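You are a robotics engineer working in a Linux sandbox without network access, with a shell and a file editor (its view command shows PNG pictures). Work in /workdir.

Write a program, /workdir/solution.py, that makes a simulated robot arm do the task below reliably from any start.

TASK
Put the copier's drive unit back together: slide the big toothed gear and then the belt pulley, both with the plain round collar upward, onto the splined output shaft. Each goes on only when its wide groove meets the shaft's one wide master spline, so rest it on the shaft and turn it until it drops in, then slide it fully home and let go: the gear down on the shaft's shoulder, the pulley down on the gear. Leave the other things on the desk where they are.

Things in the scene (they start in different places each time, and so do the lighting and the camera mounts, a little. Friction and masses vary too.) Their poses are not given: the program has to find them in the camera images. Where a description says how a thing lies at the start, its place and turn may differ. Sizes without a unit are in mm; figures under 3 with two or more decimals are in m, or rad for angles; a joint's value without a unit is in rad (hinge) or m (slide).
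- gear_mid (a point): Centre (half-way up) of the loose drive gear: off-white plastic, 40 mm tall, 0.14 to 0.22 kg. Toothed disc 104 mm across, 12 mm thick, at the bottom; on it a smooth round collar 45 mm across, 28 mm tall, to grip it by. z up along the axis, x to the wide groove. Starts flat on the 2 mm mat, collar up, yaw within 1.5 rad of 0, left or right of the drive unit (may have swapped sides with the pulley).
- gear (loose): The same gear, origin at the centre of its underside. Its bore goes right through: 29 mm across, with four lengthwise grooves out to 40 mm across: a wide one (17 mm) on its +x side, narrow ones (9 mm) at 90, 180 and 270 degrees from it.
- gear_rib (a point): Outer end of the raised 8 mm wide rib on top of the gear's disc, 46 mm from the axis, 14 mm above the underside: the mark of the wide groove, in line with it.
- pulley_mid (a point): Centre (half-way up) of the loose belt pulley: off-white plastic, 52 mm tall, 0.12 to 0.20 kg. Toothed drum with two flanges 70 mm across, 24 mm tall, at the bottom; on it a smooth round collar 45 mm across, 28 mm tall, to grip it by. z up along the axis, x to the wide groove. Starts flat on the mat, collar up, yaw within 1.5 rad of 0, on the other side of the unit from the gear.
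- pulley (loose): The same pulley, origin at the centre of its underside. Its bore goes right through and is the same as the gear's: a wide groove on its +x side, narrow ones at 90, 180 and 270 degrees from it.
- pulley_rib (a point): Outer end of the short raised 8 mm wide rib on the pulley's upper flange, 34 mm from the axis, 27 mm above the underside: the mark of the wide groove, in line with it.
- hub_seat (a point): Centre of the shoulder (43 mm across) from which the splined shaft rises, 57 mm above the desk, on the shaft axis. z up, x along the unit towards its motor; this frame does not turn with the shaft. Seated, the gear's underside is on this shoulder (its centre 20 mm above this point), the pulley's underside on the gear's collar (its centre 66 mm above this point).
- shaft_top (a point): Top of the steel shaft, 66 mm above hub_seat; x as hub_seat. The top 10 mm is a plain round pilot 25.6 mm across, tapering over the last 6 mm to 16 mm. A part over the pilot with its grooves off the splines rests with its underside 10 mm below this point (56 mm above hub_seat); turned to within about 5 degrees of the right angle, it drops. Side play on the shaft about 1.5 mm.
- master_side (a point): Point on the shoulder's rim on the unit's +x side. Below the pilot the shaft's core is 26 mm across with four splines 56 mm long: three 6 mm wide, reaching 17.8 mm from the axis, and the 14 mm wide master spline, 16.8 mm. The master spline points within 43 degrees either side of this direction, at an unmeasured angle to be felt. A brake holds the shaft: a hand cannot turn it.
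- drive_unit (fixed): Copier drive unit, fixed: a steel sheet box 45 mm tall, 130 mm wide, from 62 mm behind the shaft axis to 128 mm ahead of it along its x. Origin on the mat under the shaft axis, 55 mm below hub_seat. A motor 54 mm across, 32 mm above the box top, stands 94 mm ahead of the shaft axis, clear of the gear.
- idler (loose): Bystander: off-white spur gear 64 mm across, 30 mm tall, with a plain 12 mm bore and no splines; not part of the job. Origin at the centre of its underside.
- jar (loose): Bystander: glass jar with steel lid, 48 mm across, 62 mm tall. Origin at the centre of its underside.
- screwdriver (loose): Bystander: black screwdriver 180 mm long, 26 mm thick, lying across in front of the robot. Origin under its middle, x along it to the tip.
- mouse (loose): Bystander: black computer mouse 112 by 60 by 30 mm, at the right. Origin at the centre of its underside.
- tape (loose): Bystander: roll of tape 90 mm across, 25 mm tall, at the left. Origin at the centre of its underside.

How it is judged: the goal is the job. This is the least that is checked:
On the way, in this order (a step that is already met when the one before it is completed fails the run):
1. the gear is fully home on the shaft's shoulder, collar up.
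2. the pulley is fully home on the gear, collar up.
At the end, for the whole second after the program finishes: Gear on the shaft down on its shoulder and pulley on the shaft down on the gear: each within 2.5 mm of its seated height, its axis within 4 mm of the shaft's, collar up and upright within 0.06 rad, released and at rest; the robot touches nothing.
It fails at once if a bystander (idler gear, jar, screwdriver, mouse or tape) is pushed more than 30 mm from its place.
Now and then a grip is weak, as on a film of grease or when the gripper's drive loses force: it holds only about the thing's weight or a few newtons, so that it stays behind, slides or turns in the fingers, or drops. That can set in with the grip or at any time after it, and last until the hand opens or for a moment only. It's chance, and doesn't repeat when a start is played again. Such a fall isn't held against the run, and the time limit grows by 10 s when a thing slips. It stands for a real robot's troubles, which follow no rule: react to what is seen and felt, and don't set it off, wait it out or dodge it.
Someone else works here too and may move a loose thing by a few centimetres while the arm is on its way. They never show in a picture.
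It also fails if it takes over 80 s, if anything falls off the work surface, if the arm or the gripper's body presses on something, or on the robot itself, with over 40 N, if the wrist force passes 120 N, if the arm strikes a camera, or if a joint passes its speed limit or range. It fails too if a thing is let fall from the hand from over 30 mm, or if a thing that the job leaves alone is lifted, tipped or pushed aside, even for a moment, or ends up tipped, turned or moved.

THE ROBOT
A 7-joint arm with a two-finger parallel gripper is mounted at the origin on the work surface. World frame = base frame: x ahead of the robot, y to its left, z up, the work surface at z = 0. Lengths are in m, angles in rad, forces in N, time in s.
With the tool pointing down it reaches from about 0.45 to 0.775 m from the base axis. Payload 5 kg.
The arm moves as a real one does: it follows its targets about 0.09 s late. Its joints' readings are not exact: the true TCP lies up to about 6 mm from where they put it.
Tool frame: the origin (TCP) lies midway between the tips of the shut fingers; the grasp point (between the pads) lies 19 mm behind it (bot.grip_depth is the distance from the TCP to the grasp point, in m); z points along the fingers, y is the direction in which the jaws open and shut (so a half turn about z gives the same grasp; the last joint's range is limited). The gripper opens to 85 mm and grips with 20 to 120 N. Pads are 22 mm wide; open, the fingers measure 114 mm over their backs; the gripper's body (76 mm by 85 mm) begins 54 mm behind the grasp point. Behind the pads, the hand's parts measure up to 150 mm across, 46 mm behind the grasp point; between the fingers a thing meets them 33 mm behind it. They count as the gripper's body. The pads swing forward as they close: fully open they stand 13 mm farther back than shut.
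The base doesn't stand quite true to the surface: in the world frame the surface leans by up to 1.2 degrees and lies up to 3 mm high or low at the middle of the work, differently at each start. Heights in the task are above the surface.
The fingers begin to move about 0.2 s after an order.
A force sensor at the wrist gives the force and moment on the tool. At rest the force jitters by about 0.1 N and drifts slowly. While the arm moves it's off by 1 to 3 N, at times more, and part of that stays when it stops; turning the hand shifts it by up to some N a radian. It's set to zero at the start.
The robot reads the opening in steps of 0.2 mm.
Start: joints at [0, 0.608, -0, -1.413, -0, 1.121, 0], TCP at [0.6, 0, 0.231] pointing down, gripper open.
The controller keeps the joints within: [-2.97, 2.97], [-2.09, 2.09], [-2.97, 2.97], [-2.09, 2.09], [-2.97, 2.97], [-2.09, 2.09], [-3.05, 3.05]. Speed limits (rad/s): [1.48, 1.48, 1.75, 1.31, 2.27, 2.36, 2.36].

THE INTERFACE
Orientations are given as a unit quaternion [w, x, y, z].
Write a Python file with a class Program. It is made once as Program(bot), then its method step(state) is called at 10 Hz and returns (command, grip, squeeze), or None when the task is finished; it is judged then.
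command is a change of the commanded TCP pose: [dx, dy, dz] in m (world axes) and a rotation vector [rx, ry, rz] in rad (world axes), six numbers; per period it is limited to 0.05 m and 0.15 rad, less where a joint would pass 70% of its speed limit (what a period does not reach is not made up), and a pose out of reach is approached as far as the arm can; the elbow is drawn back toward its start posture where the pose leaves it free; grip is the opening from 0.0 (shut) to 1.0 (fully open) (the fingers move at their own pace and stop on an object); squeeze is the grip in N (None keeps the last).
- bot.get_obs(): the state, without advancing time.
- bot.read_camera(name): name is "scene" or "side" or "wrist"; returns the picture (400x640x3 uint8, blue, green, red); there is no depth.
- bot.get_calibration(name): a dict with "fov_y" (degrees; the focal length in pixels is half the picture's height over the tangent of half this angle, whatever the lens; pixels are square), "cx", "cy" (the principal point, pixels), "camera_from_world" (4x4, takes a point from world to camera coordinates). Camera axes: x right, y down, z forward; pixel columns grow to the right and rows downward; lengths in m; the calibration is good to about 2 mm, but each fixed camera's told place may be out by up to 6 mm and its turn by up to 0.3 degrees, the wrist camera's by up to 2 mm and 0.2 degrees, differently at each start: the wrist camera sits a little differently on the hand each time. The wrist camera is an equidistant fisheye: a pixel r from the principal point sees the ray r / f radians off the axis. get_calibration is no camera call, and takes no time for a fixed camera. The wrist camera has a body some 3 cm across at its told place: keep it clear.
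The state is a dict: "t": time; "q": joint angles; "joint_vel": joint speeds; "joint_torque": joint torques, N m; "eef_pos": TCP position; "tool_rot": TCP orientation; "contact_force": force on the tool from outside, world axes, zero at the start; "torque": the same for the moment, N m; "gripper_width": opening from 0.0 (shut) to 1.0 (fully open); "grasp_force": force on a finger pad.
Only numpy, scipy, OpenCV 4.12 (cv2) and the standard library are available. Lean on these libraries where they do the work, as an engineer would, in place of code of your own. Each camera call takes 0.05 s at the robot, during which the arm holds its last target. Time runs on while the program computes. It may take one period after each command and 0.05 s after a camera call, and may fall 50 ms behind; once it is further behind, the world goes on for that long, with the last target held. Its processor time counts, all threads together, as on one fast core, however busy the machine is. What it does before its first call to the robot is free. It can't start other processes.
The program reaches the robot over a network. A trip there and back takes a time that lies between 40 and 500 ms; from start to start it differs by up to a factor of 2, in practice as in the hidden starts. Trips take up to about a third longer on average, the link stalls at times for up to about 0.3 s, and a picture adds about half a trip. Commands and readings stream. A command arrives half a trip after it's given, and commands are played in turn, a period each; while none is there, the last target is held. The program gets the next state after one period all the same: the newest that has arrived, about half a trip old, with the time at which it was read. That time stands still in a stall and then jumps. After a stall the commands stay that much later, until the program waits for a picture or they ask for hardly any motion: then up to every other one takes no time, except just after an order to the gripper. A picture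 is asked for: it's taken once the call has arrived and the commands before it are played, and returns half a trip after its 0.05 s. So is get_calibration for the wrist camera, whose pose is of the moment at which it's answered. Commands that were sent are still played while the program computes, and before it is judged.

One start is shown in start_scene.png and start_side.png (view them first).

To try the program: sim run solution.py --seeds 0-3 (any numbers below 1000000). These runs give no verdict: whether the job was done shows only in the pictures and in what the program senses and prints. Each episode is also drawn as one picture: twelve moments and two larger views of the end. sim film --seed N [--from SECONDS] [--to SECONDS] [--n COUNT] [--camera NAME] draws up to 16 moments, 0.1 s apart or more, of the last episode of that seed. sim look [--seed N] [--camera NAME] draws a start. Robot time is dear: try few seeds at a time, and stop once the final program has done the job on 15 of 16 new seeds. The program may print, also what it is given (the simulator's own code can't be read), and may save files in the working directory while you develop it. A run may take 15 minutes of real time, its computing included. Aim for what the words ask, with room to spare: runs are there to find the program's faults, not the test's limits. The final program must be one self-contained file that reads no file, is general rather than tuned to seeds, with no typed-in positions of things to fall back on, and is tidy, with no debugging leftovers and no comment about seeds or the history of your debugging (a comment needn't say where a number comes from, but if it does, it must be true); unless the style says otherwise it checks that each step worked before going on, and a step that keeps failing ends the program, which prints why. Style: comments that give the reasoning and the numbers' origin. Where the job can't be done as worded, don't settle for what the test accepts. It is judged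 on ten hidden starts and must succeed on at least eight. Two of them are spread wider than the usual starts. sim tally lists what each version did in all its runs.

View /workdir/start_scene.png

View /workdir/start_side.png

```bash
cd /workdir; ls -la; sim --help; sim run --help; sim look --help; sim film --help; nproc; python3 -c "import cv2,scipy,numpy;print(cv2.__version__,scipy.__version__,numpy.__version__)"
```

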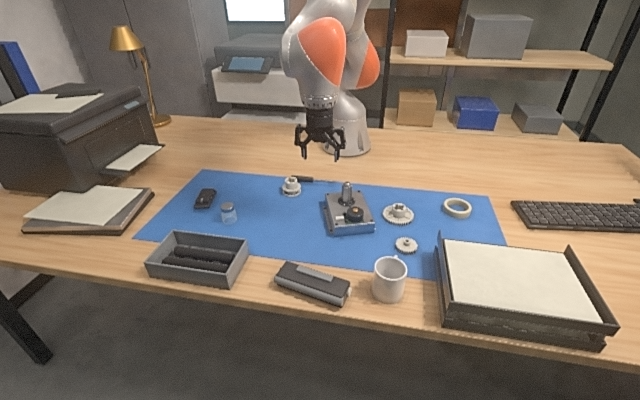

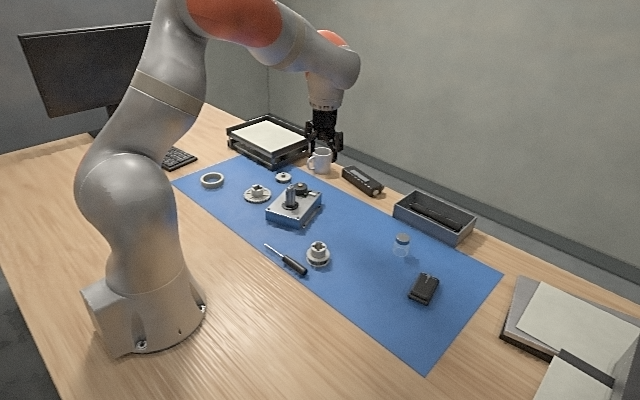

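```text
total 756
drwxr-xr-x  3 agent agent   4096 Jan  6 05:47 .
drwxr-xr-x 23 root  root    4096 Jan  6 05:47 ..
drwxr-xr-x  2 agent agent   4096 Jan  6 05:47 pics
-rw-r--r--  1 agent agent 377028 Jan  1  1970 start_scene.png
-rw-r--r--  1 agent agent 380243 Jan  1  1970 start_side.png
usage: sim [-h] {run,look,film,tally} ...

positional arguments:
  {run,look,film,tally}

options:
  -h, --help            show this help message and exit
usage: sim run [-h] [--seeds SEEDS] [--film] program

positional arguments:
  program

options:
  -h, --help     show this help message and exit
  --seeds SEEDS
  --film
usage: sim look [-h] [--seed SEED] [--camera CAMERA]

options:
  -h, --help       show this help message and exit
  --seed SEED
  --camera CAMERA
usage: sim film [-h] [--seed SEED] [--from START] [--to STOP] [--n N]
                [--camera CAMERA]

options:
  -h, --help       show this help message and exit
  --seed SEED
  --from START
  --to STOP
  --n N
  --camera CAMERA
4
4.12.0 1.16.1 2.3.5
```

```bash
cd /workdir; mkdir -p data; cat > probe.py <<'E'
import numpy as np, cv2, pickle, time
class Program:
    def __init__(s,bot):
        s.bot=bot
    def step(s,st):
        b=s.bot
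        np.set_printoptions(precision=4,suppress=True)
        print(st, b.grip_depth)
        d={}
        for n in ("scene","side","wrist"):
            d[n]=(b.read_camera(n),b.get_calibration(n)); print(n,d[n][1], b.get_obs()['t'])
        d['st']=st
        pickle.dump(d,open('data/p_%d.pkl'%(time.time()*1000),'wb'))
        return None
E
sim run probe.py --seeds 0; ls pics data; sim look --seed 0 --camera wrist
```

```text
seed 0: ran (1.73 s)
  peaks (forces smoothed over 0.04 s; joint_speed as a share of its limit): {'wrist_N': 0.02, 'joint_speed': 0.0}
  printed:
    {'t': 0.0, 'q': array([-0.    ,  0.6078,  0.    , -1.4132,  0.    ,  1.1206,  0.    ]), 'joint_vel': array([-0.0034, -0.0012, -0.0024, -0.0003,  0.0013,  0.0048,  0.0006]), 'joint_torque': array([ -0.6537, -58.4872,  -0.8106,  23.8548,  -0.671 ,   0.0021,
             0.0063]), 'eef_pos': array([0.6   , 0.    , 0.2313]), 'tool_rot': array([-0.,  1., -0., -0.]), 'contact_force': array([0., 0., 0.]), 'torque': array([-0.0045, -0.0029, -0.0067]), 'grasp_force': 0.0, 'gripper_width': 1.0009953161592504} 0.0187
    scene {'fov_y': 62.71304620862552, 'cx': 321.3616204811546, 'cy': 193.8862747889742, 'camera_from_world': array([[-0.2031,  0.979 ,  0.0183,  0.1081],
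           [ 0.5507,  0.1296, -0.8246, -0.2181],
           [-0.8097, -0.1574, -0.5654,  1.6199],
           [ 0.    ,  0.    ,  0.    ,  1.    ]])} 0.1
    side {'fov_y': 56.33005564210723, 'cx': 310.9261659513311, 'cy': 198.536656613575, 'camera_from_world': array([[ 0.6966, -0.7175, -0.0009, -0.3972],
           [-0.3856, -0.3734, -0.8437,  0.2899],
           [ 0.605 ,  0.5881, -0.5368,  0.9709],
           [ 0.    ,  0.    ,  0.    ,  1.    ]])} 0.225
    wrist {'fov_y': 61.3765051832159, 'cx': 317.6002003370571, 'cy': 199.526895743127, 'camera_from_world': array([[-0.0003, -1.    ,  0.001 , -0.015 ],
           [-0.948 ,  0.0006,  0.3182,  0.5274],
           [-0.3182, -0.0009, -0.948 ,  0.5713],
           [ 0.    ,  0.    ,  0.    ,  1.    ]])} 0.4083
1 run
data:
p_1799214448231.pkl

pics:
picture: /workdir/pics/look_1.png
```

View /workdir/pics/look_1.png

```bash
cd /workdir; for s in 1 2 3 4 5 6; do sim look --seed $s --camera scene; done; sim tally; ls pics
```

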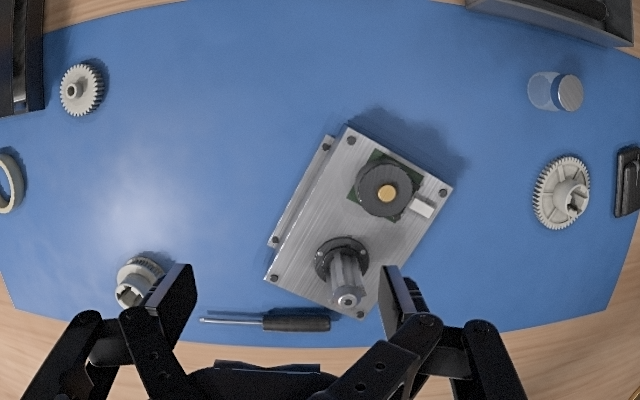

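```text
picture: /workdir/pics/look_2.png
picture: /workdir/pics/look_3.png
picture: /workdir/pics/look_4.png
picture: /workdir/pics/look_5.png
picture: /workdir/pics/look_6.png
picture: /workdir/pics/look_7.png
version 1, probe.py: 1 runs, on seeds 0; peak wrist force 0 N, highest fall 0 mm, largest shift of a thing to be left alone 0 mm
The program as it stands hasn't run.
look_1.png
look_2.png
look_3.png
look_4.png
look_5.png
look_6.png
look_7.png
```

```bash
cd /workdir; for s in 1 2 3 4 5 6 7 8 9 10 11 12; do sim look --seed $s --camera wrist; done; python3 -c "
import cv2,numpy as np
im=[cv2.imread('pics/look_%d.png'%i) for i in range(2,8)]
cv2.imwrite('a.png',np.vstack([np.hstack(im[i:i+3]) for i in (0,3)]))
im=[cv2.imread('pics/look_%d.png'%i) for i in range(8,20)]
cv2.imwrite('b.png',np.vstack([np.hstack(im[i:i+3]) for i in (0,3,6,9)]))
"
```

View /workdir/a.png

View /workdir/b.png

```text
picture: /workdir/pics/look_8.png
picture: /workdir/pics/look_9.png
picture: /workdir/pics/look_10.png
picture: /workdir/pics/look_11.png
picture: /workdir/pics/look_12.png
picture: /workdir/pics/look_13.png
picture: /workdir/pics/look_14.png
picture: /workdir/pics/look_15.png
picture: /workdir/pics/look_16.png
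picture: /workdir/pics/look_17.png
picture: /workdir/pics/look_18.png
picture: /workdir/pics/look_19.png
```

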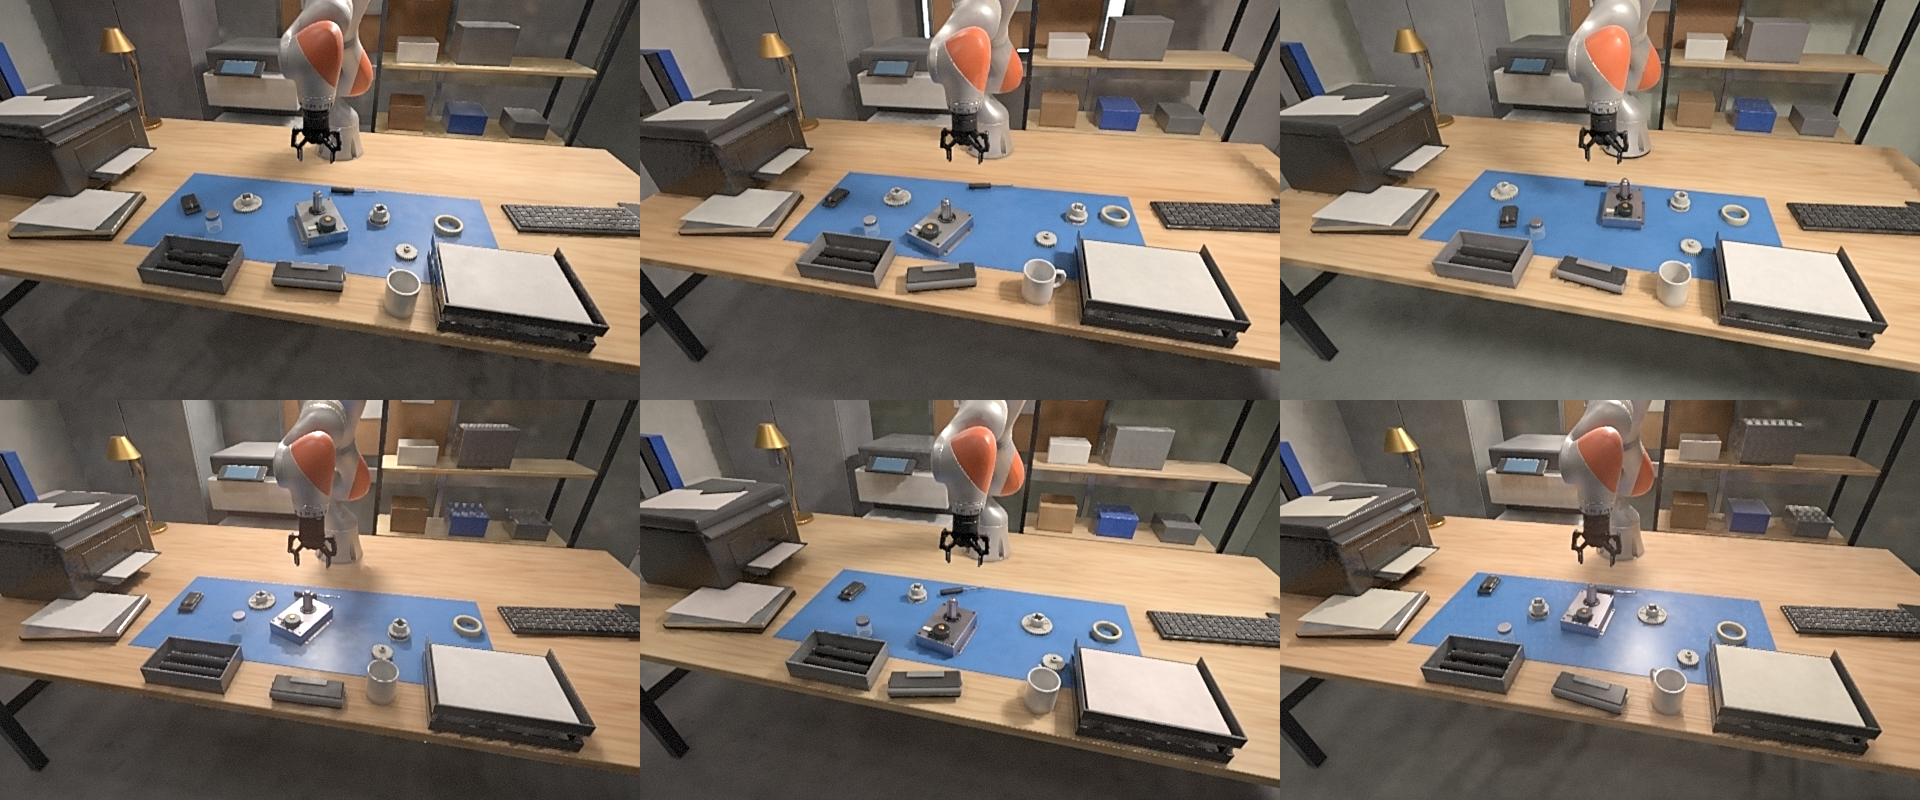

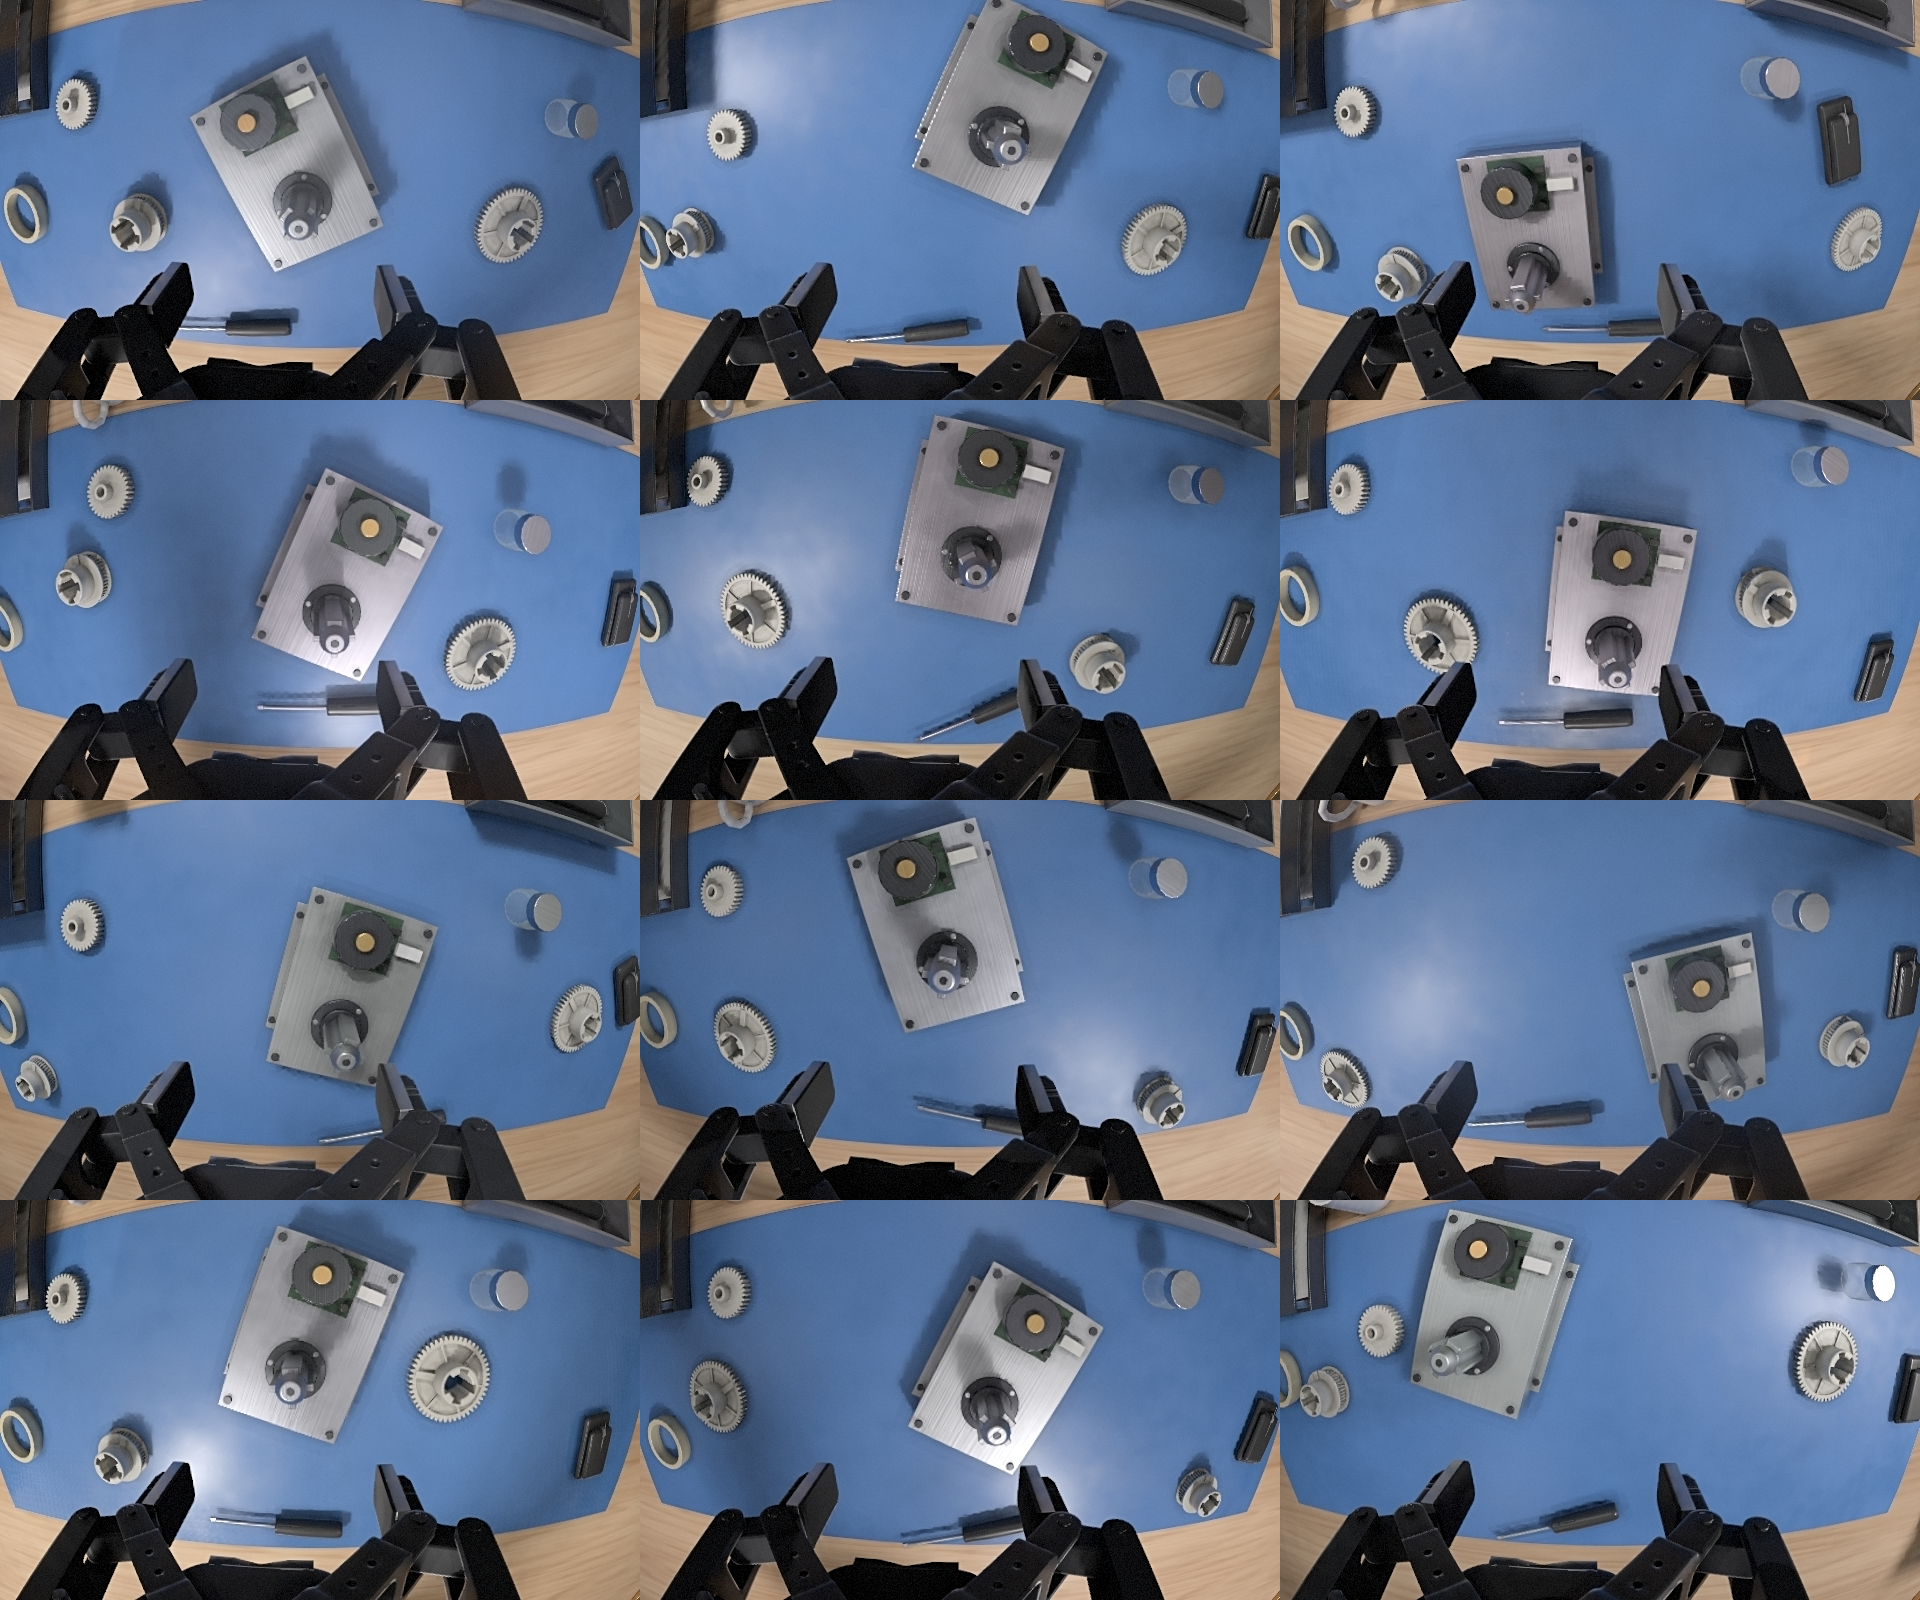

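```bash
cd /workdir; cat > t.py <<'E'
import pickle,glob,numpy as np
d=pickle.load(open(glob.glob('data/p_*')[0],'rb'))
im,c=d['wrist'];T=c['camera_from_world'];f=200/np.tan(np.radians(c['fov_y'])/2)
def bp(u,v,z):
    p=np.array([u-c['cx'],v-c['cy']]);r=np.linalg.norm(p);a=r/f
    ray=T[:3,:3].T@np.r_[np.sin(a)*p/r,np.cos(a)];o=-T[:3,:3].T@T[:3,3]
    return o+ray*(z-o[2])/ray[2]
print(f,bp(347,301,.123),bp(387,192,.08),bp(577,201,.042),bp(131,295,.054))
E
python3 t.py
```

```text
336.99576435607975 [ 0.50047661 -0.04170756  0.123     ] [ 0.59042447 -0.07939847  0.08      ] [ 0.56811102 -0.35534944  0.042     ] [0.44413065 0.22651857 0.054     ]
```

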